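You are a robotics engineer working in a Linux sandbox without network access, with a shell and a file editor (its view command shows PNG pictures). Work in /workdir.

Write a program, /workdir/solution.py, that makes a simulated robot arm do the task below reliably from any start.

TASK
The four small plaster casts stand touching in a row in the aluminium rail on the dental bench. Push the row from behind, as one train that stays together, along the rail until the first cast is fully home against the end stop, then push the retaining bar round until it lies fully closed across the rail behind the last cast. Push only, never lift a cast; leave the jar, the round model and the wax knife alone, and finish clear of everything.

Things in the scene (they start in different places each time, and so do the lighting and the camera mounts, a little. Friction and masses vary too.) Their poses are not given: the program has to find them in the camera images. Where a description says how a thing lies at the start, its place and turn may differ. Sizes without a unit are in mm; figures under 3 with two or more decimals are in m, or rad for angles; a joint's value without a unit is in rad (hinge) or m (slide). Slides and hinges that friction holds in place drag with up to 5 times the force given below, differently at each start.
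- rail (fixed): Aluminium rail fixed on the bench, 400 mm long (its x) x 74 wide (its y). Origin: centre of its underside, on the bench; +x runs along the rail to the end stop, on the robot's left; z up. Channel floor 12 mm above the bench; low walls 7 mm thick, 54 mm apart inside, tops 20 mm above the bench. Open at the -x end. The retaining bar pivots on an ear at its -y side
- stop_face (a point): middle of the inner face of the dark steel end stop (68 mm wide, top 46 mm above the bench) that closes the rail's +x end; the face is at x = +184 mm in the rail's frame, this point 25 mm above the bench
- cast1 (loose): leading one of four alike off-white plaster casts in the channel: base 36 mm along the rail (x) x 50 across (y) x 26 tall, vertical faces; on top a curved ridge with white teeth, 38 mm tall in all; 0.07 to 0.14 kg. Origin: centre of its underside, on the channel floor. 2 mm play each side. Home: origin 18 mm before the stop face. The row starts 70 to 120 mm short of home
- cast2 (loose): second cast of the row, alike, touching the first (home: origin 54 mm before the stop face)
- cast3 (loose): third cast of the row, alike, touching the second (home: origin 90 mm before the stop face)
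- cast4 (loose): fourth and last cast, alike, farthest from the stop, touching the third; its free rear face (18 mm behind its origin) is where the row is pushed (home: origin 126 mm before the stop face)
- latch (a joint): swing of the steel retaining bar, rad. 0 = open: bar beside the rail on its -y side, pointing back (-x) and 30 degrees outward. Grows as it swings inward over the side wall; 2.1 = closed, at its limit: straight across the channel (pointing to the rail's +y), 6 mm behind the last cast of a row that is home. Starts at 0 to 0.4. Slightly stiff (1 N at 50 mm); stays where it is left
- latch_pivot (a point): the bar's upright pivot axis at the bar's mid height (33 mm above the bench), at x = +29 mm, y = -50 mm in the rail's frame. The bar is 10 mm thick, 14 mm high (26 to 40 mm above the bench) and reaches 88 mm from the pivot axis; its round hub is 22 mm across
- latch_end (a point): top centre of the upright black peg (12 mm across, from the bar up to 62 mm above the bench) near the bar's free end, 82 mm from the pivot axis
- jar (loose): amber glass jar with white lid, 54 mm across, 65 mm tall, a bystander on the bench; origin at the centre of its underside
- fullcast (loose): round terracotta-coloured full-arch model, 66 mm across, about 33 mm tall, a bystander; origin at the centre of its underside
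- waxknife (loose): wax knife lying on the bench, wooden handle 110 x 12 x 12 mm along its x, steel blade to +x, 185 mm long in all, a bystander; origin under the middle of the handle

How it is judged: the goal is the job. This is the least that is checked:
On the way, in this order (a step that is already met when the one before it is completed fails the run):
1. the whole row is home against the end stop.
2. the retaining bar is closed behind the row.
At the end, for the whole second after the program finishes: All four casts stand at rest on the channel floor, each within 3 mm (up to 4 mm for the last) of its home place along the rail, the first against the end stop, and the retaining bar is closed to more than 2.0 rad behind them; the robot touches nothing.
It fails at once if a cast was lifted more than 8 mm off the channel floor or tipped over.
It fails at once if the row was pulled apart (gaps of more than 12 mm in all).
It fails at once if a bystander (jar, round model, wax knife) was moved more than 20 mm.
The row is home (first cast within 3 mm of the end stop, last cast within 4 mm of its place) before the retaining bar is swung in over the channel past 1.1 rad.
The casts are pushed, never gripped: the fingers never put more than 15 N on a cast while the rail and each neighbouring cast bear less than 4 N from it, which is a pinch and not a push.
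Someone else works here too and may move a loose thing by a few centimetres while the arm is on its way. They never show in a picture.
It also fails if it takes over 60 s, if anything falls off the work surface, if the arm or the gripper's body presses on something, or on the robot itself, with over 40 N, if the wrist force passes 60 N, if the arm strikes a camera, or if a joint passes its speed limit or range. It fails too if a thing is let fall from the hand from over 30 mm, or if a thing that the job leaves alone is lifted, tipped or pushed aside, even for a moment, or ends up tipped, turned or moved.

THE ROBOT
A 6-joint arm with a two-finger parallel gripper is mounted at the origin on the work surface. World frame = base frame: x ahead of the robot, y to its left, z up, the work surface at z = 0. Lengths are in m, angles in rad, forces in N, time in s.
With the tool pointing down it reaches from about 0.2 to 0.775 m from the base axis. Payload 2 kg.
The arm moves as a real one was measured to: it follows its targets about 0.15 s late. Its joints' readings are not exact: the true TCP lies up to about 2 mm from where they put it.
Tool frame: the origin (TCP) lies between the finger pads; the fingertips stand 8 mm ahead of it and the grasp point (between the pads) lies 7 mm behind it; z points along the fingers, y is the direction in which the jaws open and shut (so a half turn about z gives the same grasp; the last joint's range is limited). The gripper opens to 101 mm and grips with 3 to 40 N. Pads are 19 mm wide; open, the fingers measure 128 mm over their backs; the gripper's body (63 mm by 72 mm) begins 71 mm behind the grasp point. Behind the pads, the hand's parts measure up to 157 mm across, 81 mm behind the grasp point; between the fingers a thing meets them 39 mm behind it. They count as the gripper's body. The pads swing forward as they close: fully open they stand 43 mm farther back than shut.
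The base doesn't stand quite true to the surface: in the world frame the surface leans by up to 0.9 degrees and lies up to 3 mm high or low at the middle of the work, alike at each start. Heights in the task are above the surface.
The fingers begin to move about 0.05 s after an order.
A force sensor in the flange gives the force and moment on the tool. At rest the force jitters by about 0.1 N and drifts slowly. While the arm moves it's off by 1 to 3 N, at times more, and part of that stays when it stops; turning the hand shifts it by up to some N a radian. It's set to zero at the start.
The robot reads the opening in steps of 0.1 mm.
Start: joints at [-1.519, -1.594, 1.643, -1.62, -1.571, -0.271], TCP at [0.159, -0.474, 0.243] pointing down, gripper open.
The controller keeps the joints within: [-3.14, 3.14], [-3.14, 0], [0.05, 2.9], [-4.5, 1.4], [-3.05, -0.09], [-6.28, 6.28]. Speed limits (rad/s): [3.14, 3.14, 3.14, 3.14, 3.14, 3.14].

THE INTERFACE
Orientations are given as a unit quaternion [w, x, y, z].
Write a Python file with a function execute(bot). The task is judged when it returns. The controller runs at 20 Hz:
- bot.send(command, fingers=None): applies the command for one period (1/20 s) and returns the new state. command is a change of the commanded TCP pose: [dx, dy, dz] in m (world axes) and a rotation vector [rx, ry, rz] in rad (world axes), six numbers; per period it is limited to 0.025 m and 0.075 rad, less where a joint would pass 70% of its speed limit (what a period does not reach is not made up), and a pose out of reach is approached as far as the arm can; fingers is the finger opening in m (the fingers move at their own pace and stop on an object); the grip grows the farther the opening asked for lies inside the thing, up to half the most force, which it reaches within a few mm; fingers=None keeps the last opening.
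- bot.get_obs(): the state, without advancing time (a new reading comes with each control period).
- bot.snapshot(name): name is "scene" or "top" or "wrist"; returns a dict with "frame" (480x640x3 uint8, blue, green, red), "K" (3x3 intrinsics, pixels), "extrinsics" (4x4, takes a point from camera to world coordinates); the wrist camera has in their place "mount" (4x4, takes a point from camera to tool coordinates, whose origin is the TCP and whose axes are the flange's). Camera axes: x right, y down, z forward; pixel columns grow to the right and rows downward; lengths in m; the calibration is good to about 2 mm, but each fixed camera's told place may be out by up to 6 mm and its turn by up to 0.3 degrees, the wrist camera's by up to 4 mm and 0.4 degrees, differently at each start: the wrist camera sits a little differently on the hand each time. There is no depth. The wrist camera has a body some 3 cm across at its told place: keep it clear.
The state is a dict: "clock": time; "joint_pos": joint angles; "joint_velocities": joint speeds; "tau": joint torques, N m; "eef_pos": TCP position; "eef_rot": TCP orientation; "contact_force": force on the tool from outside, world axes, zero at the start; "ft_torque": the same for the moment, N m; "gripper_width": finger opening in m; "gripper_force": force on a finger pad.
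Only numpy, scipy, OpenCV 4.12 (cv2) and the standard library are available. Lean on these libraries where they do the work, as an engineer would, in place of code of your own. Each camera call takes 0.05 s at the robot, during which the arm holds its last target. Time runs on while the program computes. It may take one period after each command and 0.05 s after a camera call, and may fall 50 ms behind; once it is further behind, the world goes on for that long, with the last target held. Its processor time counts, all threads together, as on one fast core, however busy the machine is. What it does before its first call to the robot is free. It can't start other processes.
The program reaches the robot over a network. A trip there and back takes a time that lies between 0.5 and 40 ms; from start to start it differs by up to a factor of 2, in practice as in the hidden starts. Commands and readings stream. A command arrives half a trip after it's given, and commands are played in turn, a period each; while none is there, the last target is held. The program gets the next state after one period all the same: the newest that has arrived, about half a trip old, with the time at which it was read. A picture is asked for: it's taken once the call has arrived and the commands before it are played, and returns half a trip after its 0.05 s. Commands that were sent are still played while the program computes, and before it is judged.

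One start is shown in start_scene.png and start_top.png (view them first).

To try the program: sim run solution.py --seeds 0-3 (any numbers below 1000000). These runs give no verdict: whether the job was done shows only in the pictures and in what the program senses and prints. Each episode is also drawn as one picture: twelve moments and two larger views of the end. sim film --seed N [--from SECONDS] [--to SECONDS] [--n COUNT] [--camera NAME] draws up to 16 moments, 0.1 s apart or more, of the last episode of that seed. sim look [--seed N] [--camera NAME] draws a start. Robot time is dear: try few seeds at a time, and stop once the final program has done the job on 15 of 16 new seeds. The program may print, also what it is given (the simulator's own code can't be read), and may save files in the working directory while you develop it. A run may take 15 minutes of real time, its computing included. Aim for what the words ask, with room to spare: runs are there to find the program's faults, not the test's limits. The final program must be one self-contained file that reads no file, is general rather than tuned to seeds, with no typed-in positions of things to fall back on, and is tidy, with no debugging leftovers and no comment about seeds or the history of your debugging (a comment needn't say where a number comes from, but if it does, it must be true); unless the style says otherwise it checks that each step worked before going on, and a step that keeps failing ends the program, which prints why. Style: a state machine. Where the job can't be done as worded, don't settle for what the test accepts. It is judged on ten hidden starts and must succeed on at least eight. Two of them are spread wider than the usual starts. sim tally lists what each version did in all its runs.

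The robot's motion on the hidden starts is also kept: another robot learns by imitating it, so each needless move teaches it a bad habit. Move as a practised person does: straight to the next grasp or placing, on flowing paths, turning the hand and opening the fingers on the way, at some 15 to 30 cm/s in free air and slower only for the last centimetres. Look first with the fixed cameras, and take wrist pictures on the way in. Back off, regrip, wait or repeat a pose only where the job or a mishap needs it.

View /workdir/start_scene.png

View /workdir/start_top.png

```bash
cd /workdir; ls -la; sim --help; sim tally; nproc; python3 -V
```

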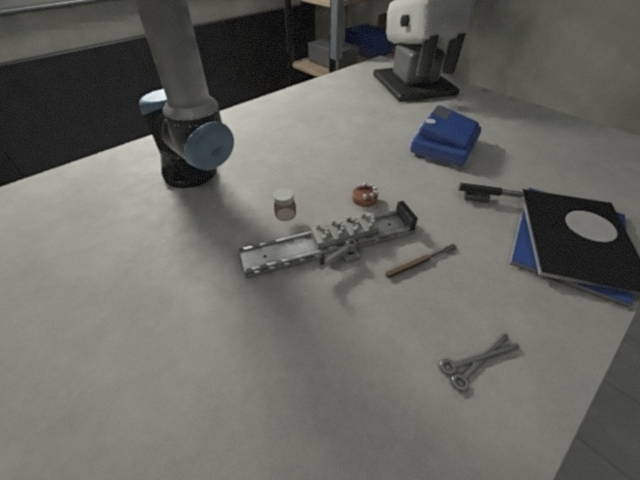

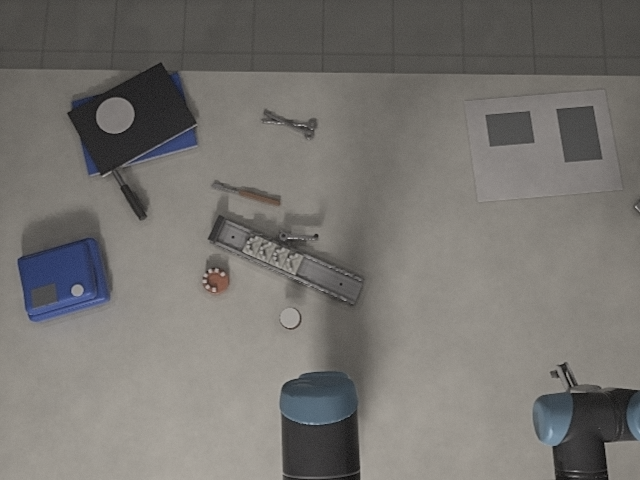

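```text
total 744
drwxr-xr-x  3 agent agent   4096 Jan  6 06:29 .
drwxr-xr-x 23 root  root    4096 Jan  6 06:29 ..
drwxr-xr-x  2 agent agent   4096 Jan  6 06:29 pics
-rw-r--r--  1 agent agent 365537 Jan  1  1970 start_scene.png
-rw-r--r--  1 agent agent 379620 Jan  1  1970 start_top.png
usage: sim [-h] {run,look,film,tally} ...

positional arguments:
  {run,look,film,tally}

options:
  -h, --help            show this help message and exit
no runs yet
4
Python 3.13.15
```

```bash
cd /workdir; sim run --help; sim look --help; sim film --help; ls pics; for s in 1 2; do for c in top scene wrist; do sim look --seed $s --camera $c; done; done; ls pics; python3 -c "import cv2,scipy,numpy;print(cv2.__version__,scipy.__version__,numpy.__version__)"; pip list 2>/dev/null
```

```text
usage: sim run [-h] [--seeds SEEDS] [--film] program

positional arguments:
  program

options:
  -h, --help     show this help message and exit
  --seeds SEEDS
  --film
usage: sim look [-h] [--seed SEED] [--camera CAMERA]

options:
  -h, --help       show this help message and exit
  --seed SEED
  --camera CAMERA
usage: sim film [-h] [--seed SEED] [--from START] [--to STOP] [--n N]
                [--camera CAMERA]

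options:
  -h, --help       show this help message and exit
  --seed SEED
  --from START
  --to STOP
  --n N
  --camera CAMERA
picture: /workdir/pics/look_1.png
picture: /workdir/pics/look_2.png
picture: /workdir/pics/look_3.png
picture: /workdir/pics/look_4.png
picture: /workdir/pics/look_5.png
picture: /workdir/pics/look_6.png
look_1.png
look_2.png
look_3.png
look_4.png
look_5.png
look_6.png
4.12.0 1.16.1 2.3.5
```

```bash
cd /workdir; python3 -c "
import cv2,numpy as np
I=[cv2.imread(f'pics/look_{i}.png') for i in range(1,7)]
print([i.shape for i in I])
cv2.imwrite('m.png',np.vstack([np.hstack(I[:3]),np.hstack(I[3:])]))"
```

View /workdir/m.png

```text
[(480, 640, 3), (480, 640, 3), (480, 640, 3), (480, 640, 3), (480, 640, 3), (480, 640, 3)]
```

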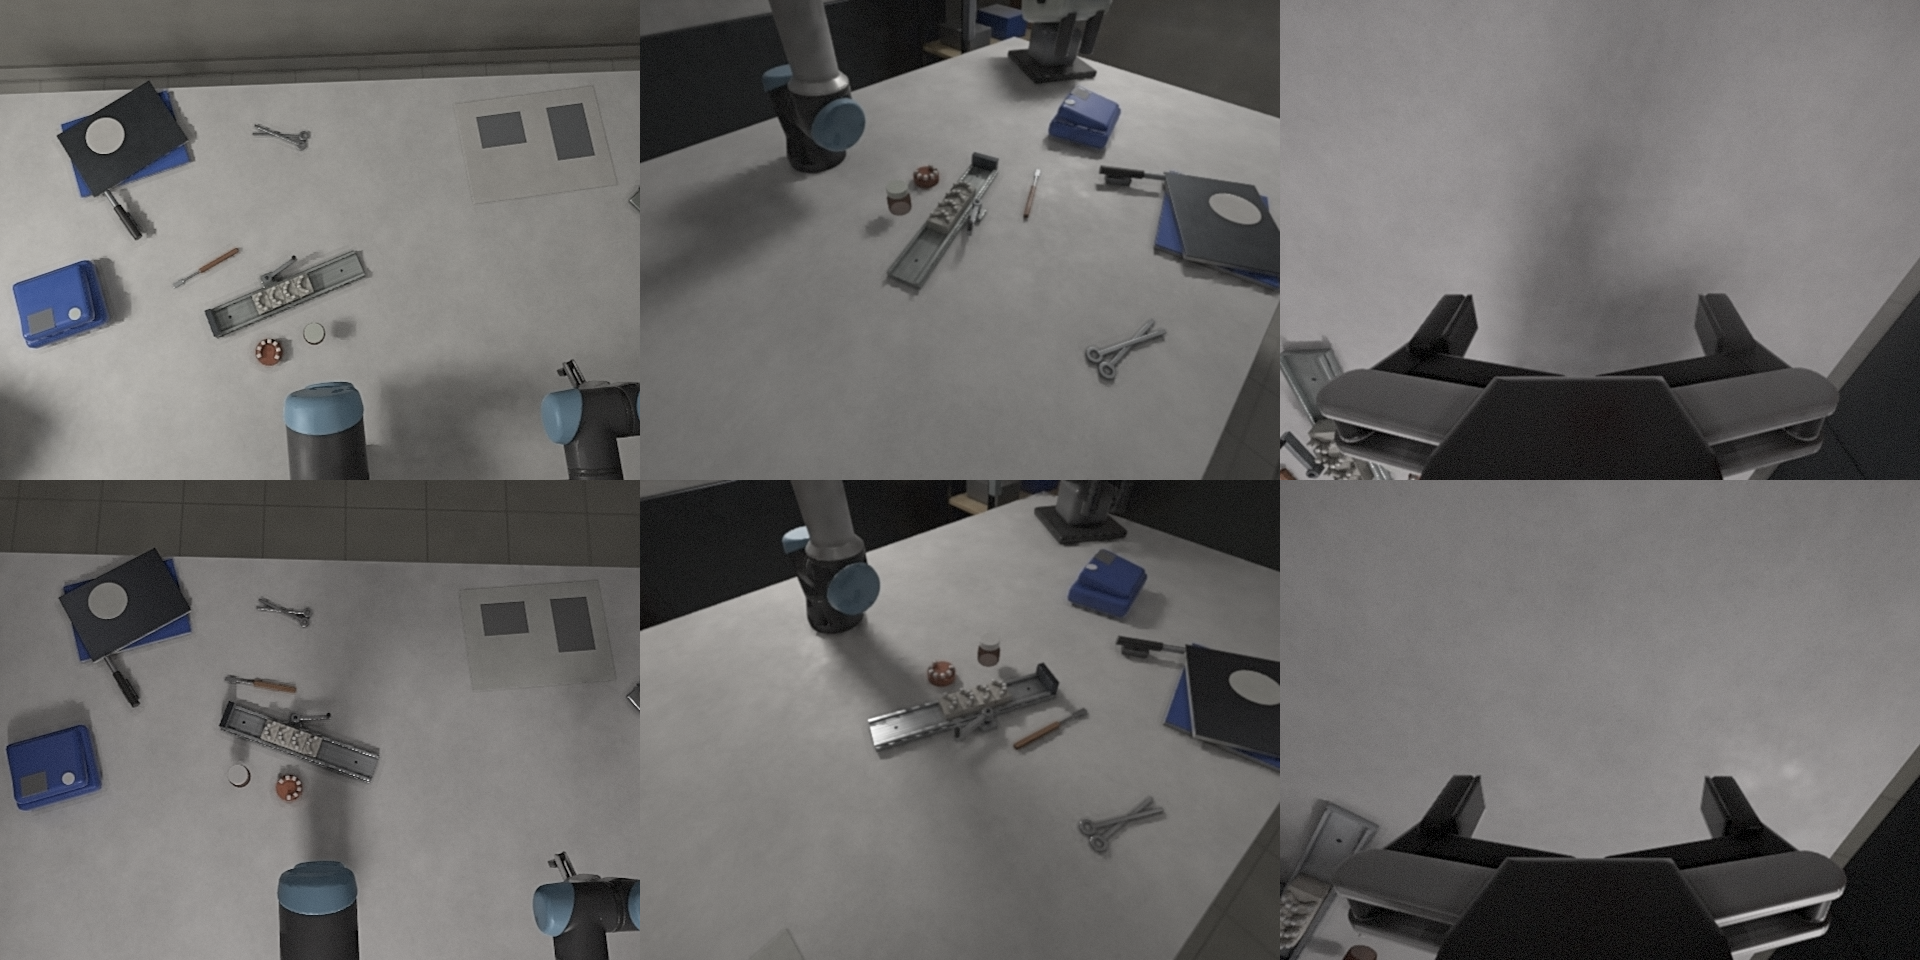

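```bash
cd /workdir; mkdir -p dev data; cat > dev/probe0.py <<'E'
import numpy as np, pickle, time
def execute(bot):
    np.set_printoptions(precision=4,suppress=True)
    o=bot.get_obs(); print(o)
    d={}
    for n in ("top","scene","wrist"):
        s=bot.snapshot(n); d[n]=s
        print(n,{k:v for k,v in s.items() if k!='frame'}, bot.get_obs()['clock'])
    for i in range(30):
        o=bot.send([0]*6,0.0); print(o['clock'],o['gripper_width'],o['gripper_force'],o['contact_force'])
    d['closed']=bot.snapshot('wrist'); d['obs']=o
    pickle.dump(d,open('/workdir/data/p0.pkl','wb'))
E
sim run dev/probe0.py --seeds 1; ls data pics
```

```text
seed 1: ran (3.16 s)
  peaks (forces smoothed over 0.04 s; joint_speed as a share of its limit): {'wrist_N': 0.15, 'joint_speed': 0.0}
  printed:
    {'clock': 0.0, 'joint_pos': array([-1.5193, -1.5939,  1.6434, -1.6203, -1.5708, -0.2713]), 'joint_velocities': array([-0.0005,  0.0007, -0.0027, -0.0001,  0.0034,  0.0027]), 'tau': array([ -0.2251, -21.1936, -22.5292,  -2.4158,  -0.0001,   0.0062]), 'eef_pos': array([ 0.1586, -0.4742,  0.243 ]), 'eef_rot': array([ 0.    ,  0.8115, -0.5843, -0.    ]), 'contact_force': array([0., 0., 0.]), 'ft_torque': array([0.013 , 0.0086, 0.0049]), 'gripper_force': 0.0, 'gripper_width': 0.100793}
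    top {'K': array([[605.301,   0.   , 320.   ],
           [  0.   , 605.301, 244.232],
           [  0.   ,   0.   ,   1.   ]]), 'extrinsics': array([[-0.0371, -0.9781,  0.2049,  0.228 ],
           [-0.9992,  0.0395,  0.0074,  0.0153],
           [-0.0154, -0.2044, -0.9788,  1.5157],
           [ 0.    ,  0.    ,  0.    ,  1.    ]])} 0.075
    scene {'K': array([[319.8279,   0.    , 316.6993],
           [  0.    , 319.8279, 238.6202],
           [  0.    ,   0.    ,   1.    ]]), 'extrinsics': array([[ 0.6861,  0.5487, -0.4777,  0.811 ],
           [ 0.7273, -0.503 ,  0.4669, -0.2486],
           [ 0.0159, -0.6678, -0.7442,  0.508 ],
           [ 0.    ,  0.    ,  0.    ,  1.    ]])} 0.1667
    wrist {'K': array([[341.0714,   0.    , 319.6826],
           [  0.    , 341.0714, 236.6761],
           [  0.    ,   0.    ,   1.    ]]), 'mount': array([[-0.0006, -0.9127, -0.4086,  0.0938],
           [ 1.    , -0.0013,  0.0014,  0.0034],
           [-0.0018, -0.4086,  0.9127, -0.1647],
           [ 0.    ,  0.    ,  0.    ,  1.    ]])} 0.25
    0.3 0.100793 0.0 [-0.1195 -0.0936  0.0076]
    0.35 0.10043 0.0 [ 0.0542 -0.1912  0.5832]
    0.4 0.097647 0.0 [ 0.2334  0.0075 -0.0601]
    0.45 0.093896 0.0 [0.0055 0.0495 0.2017]
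    0.5 0.089298 0.0 [ 0.1579 -0.0092  0.1557]
    0.55 0.083853 0.0 [-0.0003  0.0347  0.2232]
    0.6 0.077561 0.0 [ 0.0228 -0.0504  0.0401]
    0.65 0.070543 0.0 [ 0.0588  0.0898 -0.0546]
    0.7 0.06292 0.0 [ 0.0418  0.2788 -0.0086]
    0.75 0.054571 0.0 [ 0.027   0.2886 -0.1728]
    0.8 0.045738 0.0 [ 0.0963  0.0891 -0.035 ]
    0.85 0.037631 0.0 [-0.0005  0.019  -0.0457]
    0.9 0.031218 0.0 [ 0.0443 -0.0403 -0.1767]
    0.95 0.024926 0.0 [ 0.0941 -0.0577 -0.162 ]
    1.0 0.018513 0.0 [ 0.0212 -0.0091  0.0791]
    1.05 0.012221 0.0 [ 0.0997 -0.0546 -0.1534]
    1.1 0.005808 0.0 [-0.0568 -0.0284 -0.0146]
    1.15 0.000484 0.0 [0.046  0.1376 0.0085]
    1.2 0.0 0.0 [-0.1093  0.0981 -0.0743]
    1.25 -0.0 0.0 [ 0.0917 -0.1121  0.1367]
    1.3 -0.0 0.0 [ 0.0141 -0.1043  0.03  ]
    1.35 -0.0 0.0 [ 0.0672 -0.0871 -0.018 ]
    1.4 -0.0 0.0 [-0.0423 -0.0262  0.1664]
    1.45 -0.0 0.0 [ 0.0804  0.1005 -0.1263]
    1.5 -0.0 0.0 [ 0.0222 -0.1372 -0.0715]
    1.55 -0.0 0.0 [ 0.2006 -0.0279  0.1087]
    1.6 -0.0 0.0 [-0.1101 -0.0506 -0.0536]
    1.65 -0.0 0.0 [0.0337 0.1619 0.0872]
    1.7 -0.0 0.0 [0.032  0.1073 0.032 ]
    1.75 -0.0 0.0 [0.0229 0.0295 0.1412]
seed 1 drawn, picture: /workdir/pics/film_1_1.png
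1 run
data:
p0.pkl

pics:
film_1_1.png
look_1.png
look_2.png
look_3.png
look_4.png
look_5.png
look_6.png
```

```bash
cd /workdir; mkdir -p looks; time (for s in $(seq 10 33); do p=$(sim look --seed $s --camera top | awk '{print $2}'); mv $p looks/top_$s.png; done); python3 -c "
import cv2,numpy as np,pickle
I=[cv2.imread(f'looks/top_{i}.png')[130:400,120:440] for i in range(10,34)]
cv2.imwrite('m.png',np.vstack([np.hstack(I[k:k+6]) for k in range(0,24,6)]))
d=pickle.load(open('data/p0.pkl','rb'));cv2.imwrite('m2.png',np.hstack([cv2.resize(d['closed']['frame'],None,fx=1.5,fy=1.5),cv2.resize(d['top']['frame'][210:390,170:400],None,fx=4,fy=4,interpolation=cv2.INTER_CUBIC)]))"; sim tally
```

View /workdir/m.png

View /workdir/m2.png

View /workdir/pics/film_1_1.png

```text
version 1, dev/probe0.py: 1 runs, on seeds 1; peak wrist force 0 N, highest fall 0 mm, largest shift of a thing to be left alone 0 mm
The program as it stands hasn't run.

real	0m31.135s
user	0m0.677s
sys	0m0.163s
```

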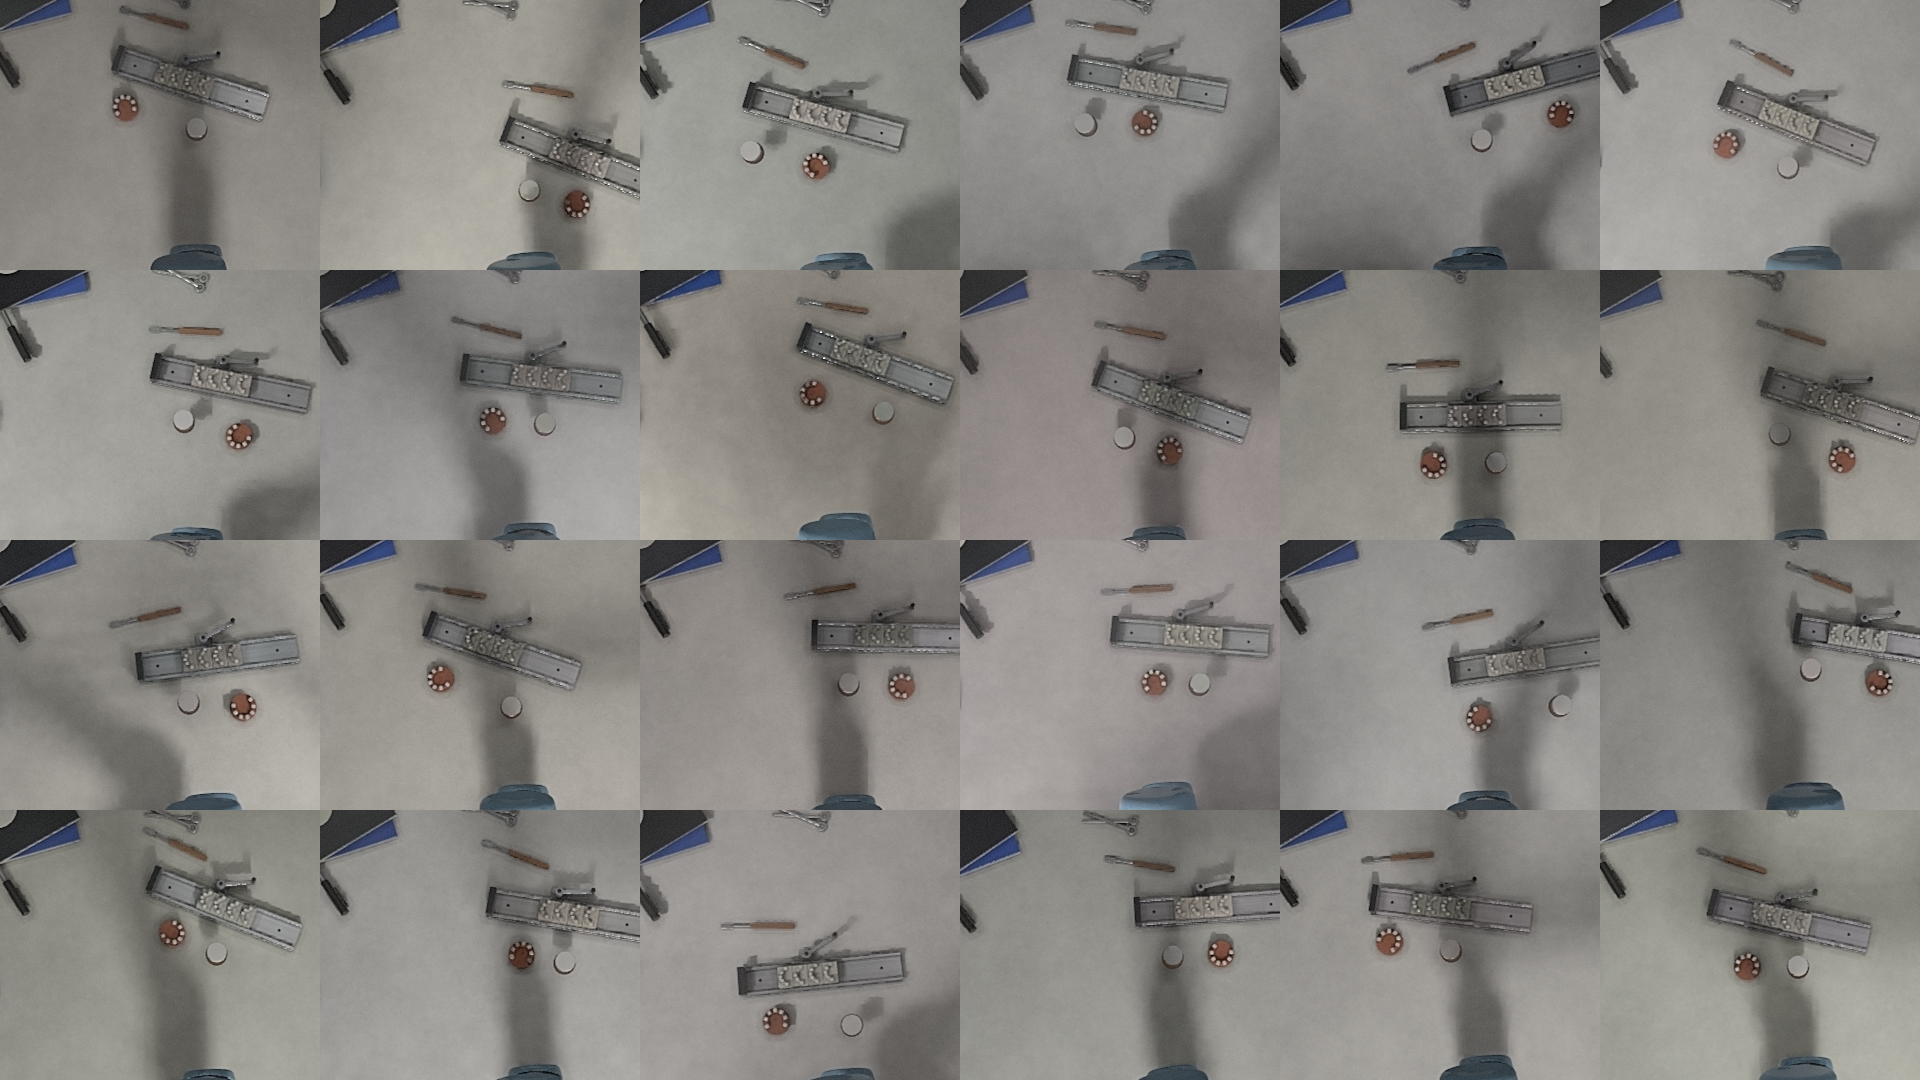

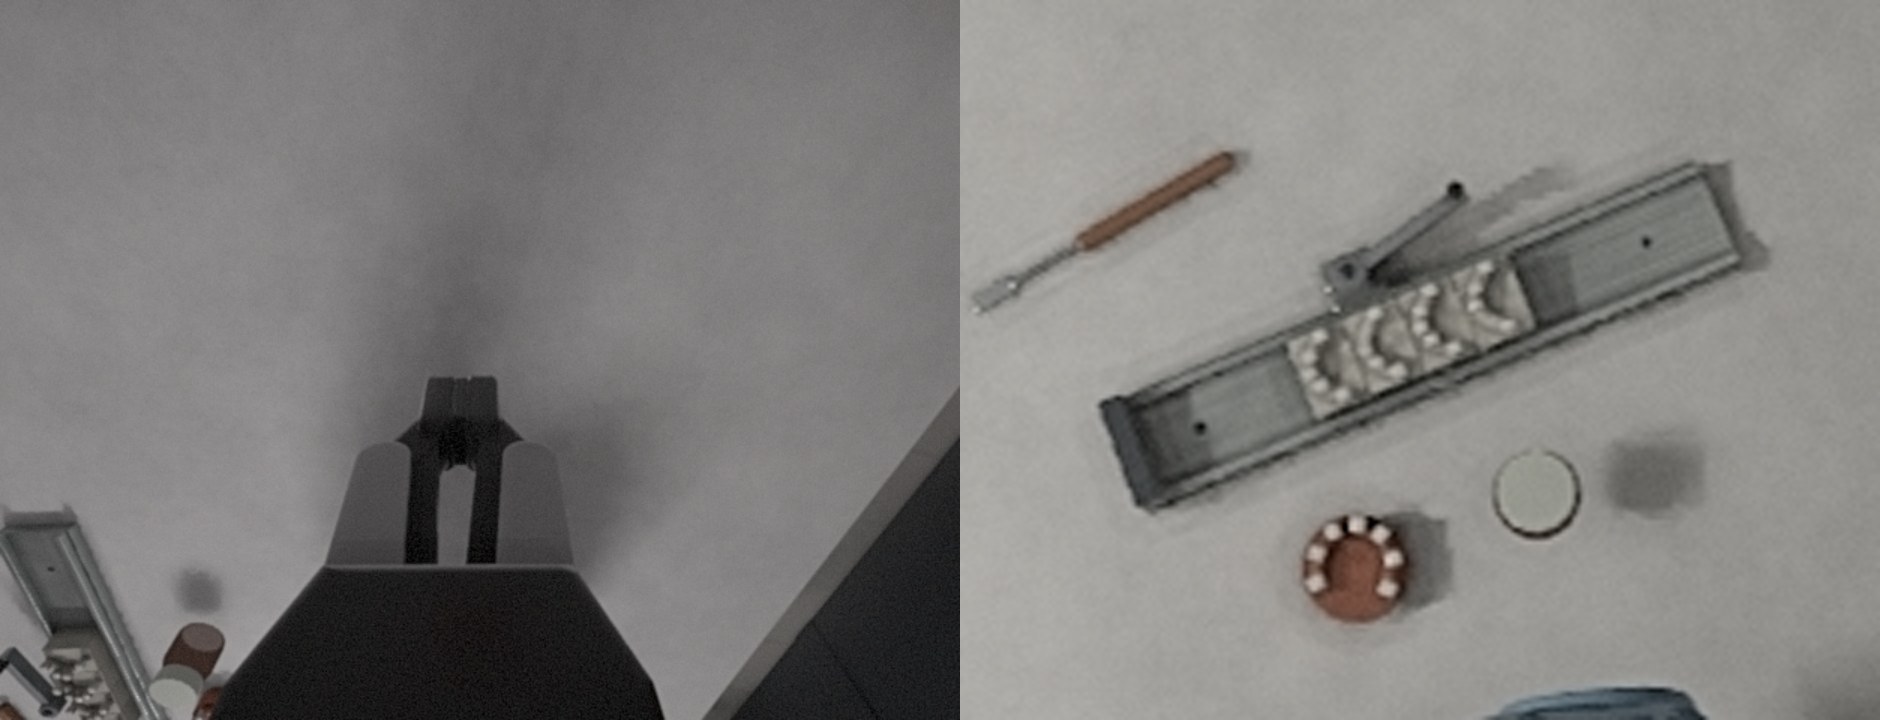

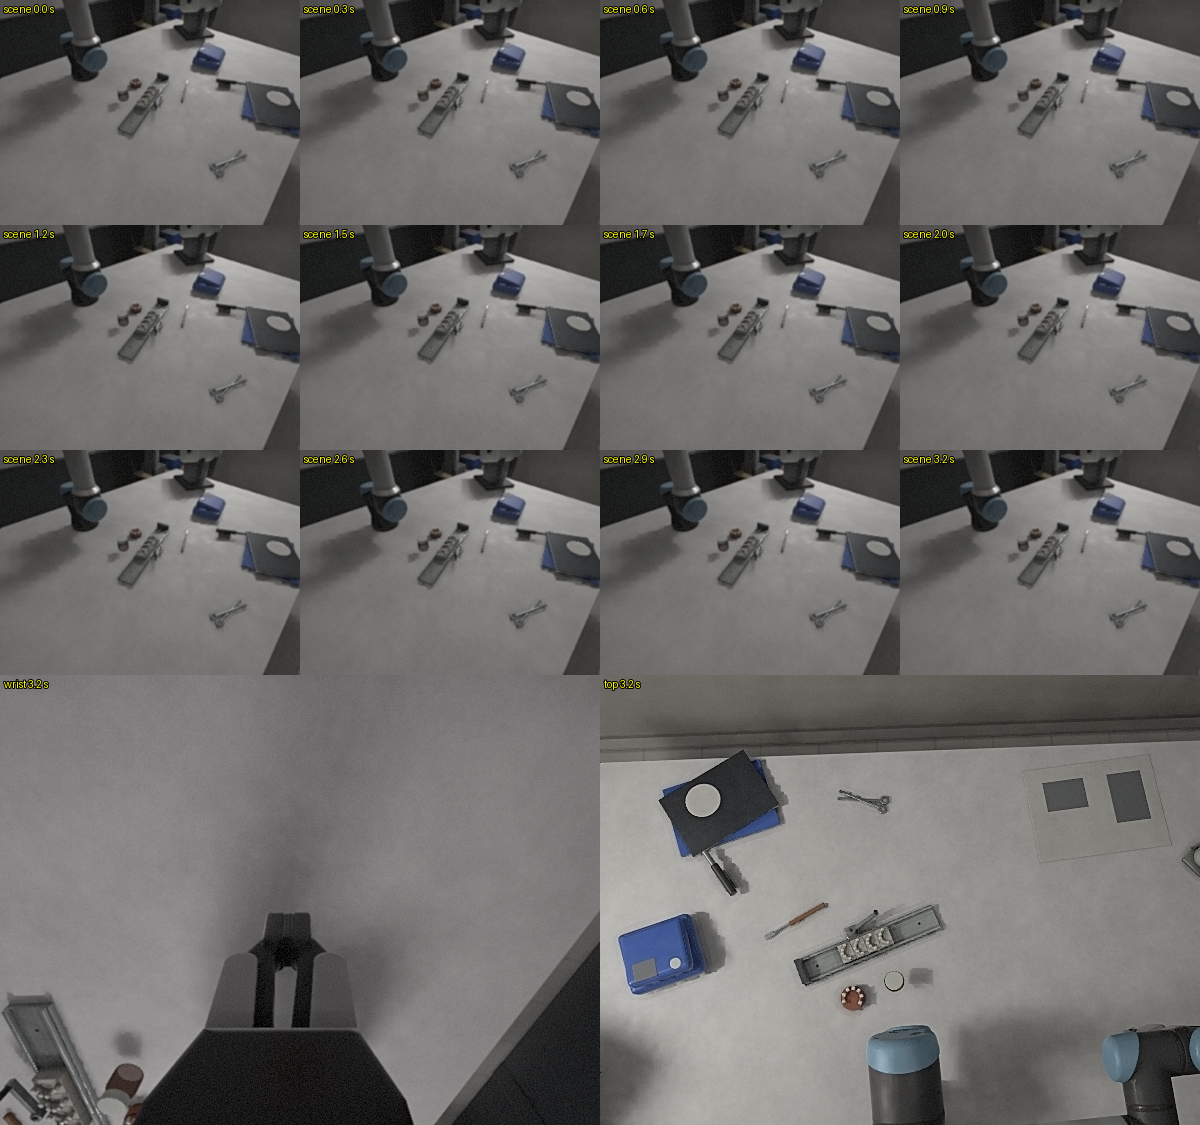

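```bash
cd /workdir; (for s in $(seq 34 57); do p=$(sim look --seed $s --camera top | awk '{print $2}'); mv $p looks/top_$s.png; done)
cat > dev/coarse.py <<'E'
import cv2,numpy as np,pickle,time
def log_gray(frame):
    return np.log(cv2.cvtColor(frame,cv2.COLOR_BGR2GRAY).astype(np.float32)+10)
def plan(img,K,T,origin,yaw,z,xr,yr,step):
    c,s=np.cos(yaw),np.sin(yaw)
    A=np.array([[c*step,-s*step,origin[0]+c*xr[0]-s*yr[0]],[s*step,c*step,origin[1]+s*xr[0]+c*yr[0]],[0,0,z],[0,0,1]])
    H=K@np.linalg.inv(T)[:3]@A
    return cv2.warpPerspective(img,H,(round((xr[1]-xr[0])/step)+1,round((yr[1]-yr[0])/step)+1),flags=cv2.INTER_LINEAR|cv2.WARP_INVERSE_MAP,borderMode=cv2.BORDER_REPLICATE)
def coarse(frame,K,T):
    g=log_gray(frame); step=.003; res=[]
    org=np.array([.48,0.]); xr=(-.54,.54); yr=(-.33,.33)
    n=lambda v:int(round(v/step))
    for yaw in np.radians(np.arange(30,151,2.5)):
        P=plan(g,K,T,org,yaw,.02,xr,yr,step)
        gy=np.abs(cv2.Sobel(P,cv2.CV_32F,0,1,ksize=1)); gx=np.abs(cv2.Sobel(P,cv2.CV_32F,1,0,ksize=1))
        e=cv2.blur(np.clip(gy-gx,-.15,.15),(n(.4)|1,5))
        sh=lambda a,dx,dy:np.roll(a,(-n(dy),-n(dx)),(0,1))
        walls=np.minimum(sh(e,0,.032),sh(e,0,-.032))-np.maximum(0,np.minimum(sh(e,0,.06),sh(e,0,-.06)))
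        b=cv2.blur(P,(3,21))
        dark=np.clip(np.minimum(sh(b,.222,0),sh(b,.13,0)+.2)-sh(b,.192,0),0,1)
        S=np.maximum(walls,0)*dark
        _,m,_,(i,j)=cv2.minMaxLoc(S)
        c,s=np.cos(yaw),np.sin(yaw); x,y=xr[0]+i*step,yr[0]+j*step
        res.append((m,org[0]+c*x-s*y,org[1]+s*x+c*y,yaw))
    res.sort(reverse=True)
    b=res[0]; alt=max(r[0] for r in res if np.hypot(r[1]-b[1],r[2]-b[2])>.05 or abs(r[3]-b[3])>.2)
    return b,alt
if __name__=='__main__':
    cv2.setNumThreads(1)
    d=pickle.load(open('data/p0.pkl','rb'))['top'];K,T=d['K'],d['extrinsics']
    out=[]
    for s in [1]+list(range(10,57)):
        f=d['frame'] if s==1 else cv2.imread(f'looks/top_{s}.png')
        t=time.process_time();b,alt=coarse(f,K,T);print(s,np.round(b,3),round(alt,3),round(time.process_time()-t,3))
        P=plan(f,K,T,b[1:3],b[3],.02,(-.24,.24),(-.11,.07),.001)[::-1].copy()
        cv2.rectangle(P,(40,33),(440,107),(0,255,0),1);out.append(P)
    cv2.imwrite('m.png',np.vstack([np.hstack(out[k:k+4]) for k in range(0,48,4)]))
E
python3 dev/coarse.py
```

View /workdir/m.png

```text
1 [0.074 0.424 0.11  1.92 ] 0.028 0.055
10 [0.062 0.63  0.054 1.222] 0.023 0.053
11 [ 0.075  0.433 -0.114  1.178] 0.029 0.057
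12 [0.084 0.54  0.072 1.265] 0.034 0.053
13 [0.067 0.632 0.062 1.353] 0.022 0.055
14 [ 0.089  0.627 -0.081  1.789] 0.024 0.052
15 [0.055 0.53  0.041 1.178] 0.018 0.052
16 [ 0.083  0.545 -0.048  1.309] 0.031 0.053
17 [ 0.057  0.562 -0.02   1.396] 0.016 0.054
18 [ 0.066  0.601 -0.06   1.178] 0.019 0.056
19 [0.077 0.504 0.003 1.178] 0.024 0.054
20 [0.08  0.457 0.031 1.527] 0.034 0.054
21 [ 0.041  0.489 -0.07   1.222] 0.015 0.067
22 [ 0.069  0.538 -0.007  1.658] 0.023 0.065
23 [0.078 0.559 0.074 1.178] 0.018 0.061
24 [ 0.066  0.587 -0.101  1.527] 0.023 0.06
25 [ 0.06   0.586 -0.047  1.44 ] 0.015 0.057
26 [ 0.061  0.521 -0.09   1.658] 0.024 0.057
27 [ 0.056  0.569 -0.153  1.396] 0.018 0.055
28 [ 0.075  0.588 -0.031  1.134] 0.019 0.056
29 [ 0.062  0.568 -0.087  1.353] 0.021 0.055
30 [0.067 0.421 0.088 1.658] 0.02 0.056
31 [ 0.066  0.584 -0.107  1.614] 0.023 0.056
32 [0.074 0.59  0.106 1.396] 0.031 0.059
33 [0.062 0.547 0.063 1.309] 0.024 0.06
34 [ 0.051  0.59  -0.049  1.614] 0.014 0.062
35 [0.057 0.439 0.033 1.92 ] 0.022 0.064
36 [ 0.065  0.485 -0.055  1.44 ] 0.026 0.066
37 [0.07  0.422 0.103 1.745] 0.03 0.063
38 [0.06  0.549 0.051 1.571] 0.017 0.061
39 [0.073 0.474 0.123 1.396] 0.028 0.056
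40 [0.054 0.462 0.059 1.178] 0.015 0.067
41 [0.084 0.54  0.019 1.789] 0.023 0.059
42 [ 0.057  0.598 -0.002  1.658] 0.019 0.061
43 [ 0.087  0.524 -0.086  1.789] 0.043 0.059
44 [0.086 0.567 0.067 1.92 ] 0.035 0.057
45 [ 0.049  0.468 -0.083  1.789] 0.017 0.059
46 [ 0.069  0.597 -0.073  1.614] 0.023 0.06
47 [0.069 0.445 0.089 1.222] 0.018 0.061
48 [0.07  0.561 0.043 1.658] 0.026 0.061
49 [0.069 0.501 0.064 1.614] 0.023 0.059
50 [0.077 0.554 0.174 1.92 ] 0.025 0.061
51 [ 0.058  0.466 -0.005  1.265] 0.018 0.058
52 [ 0.07   0.439 -0.017  1.134] 0.028 0.058
53 [0.083 0.552 0.092 1.876] 0.032 0.057
54 [ 0.057  0.453 -0.024  1.571] 0.016 0.058
55 [0.069 0.482 0.133 1.309] 0.023 0.057
56 [ 0.089  0.592 -0.047  1.745] 0.03 0.056
```

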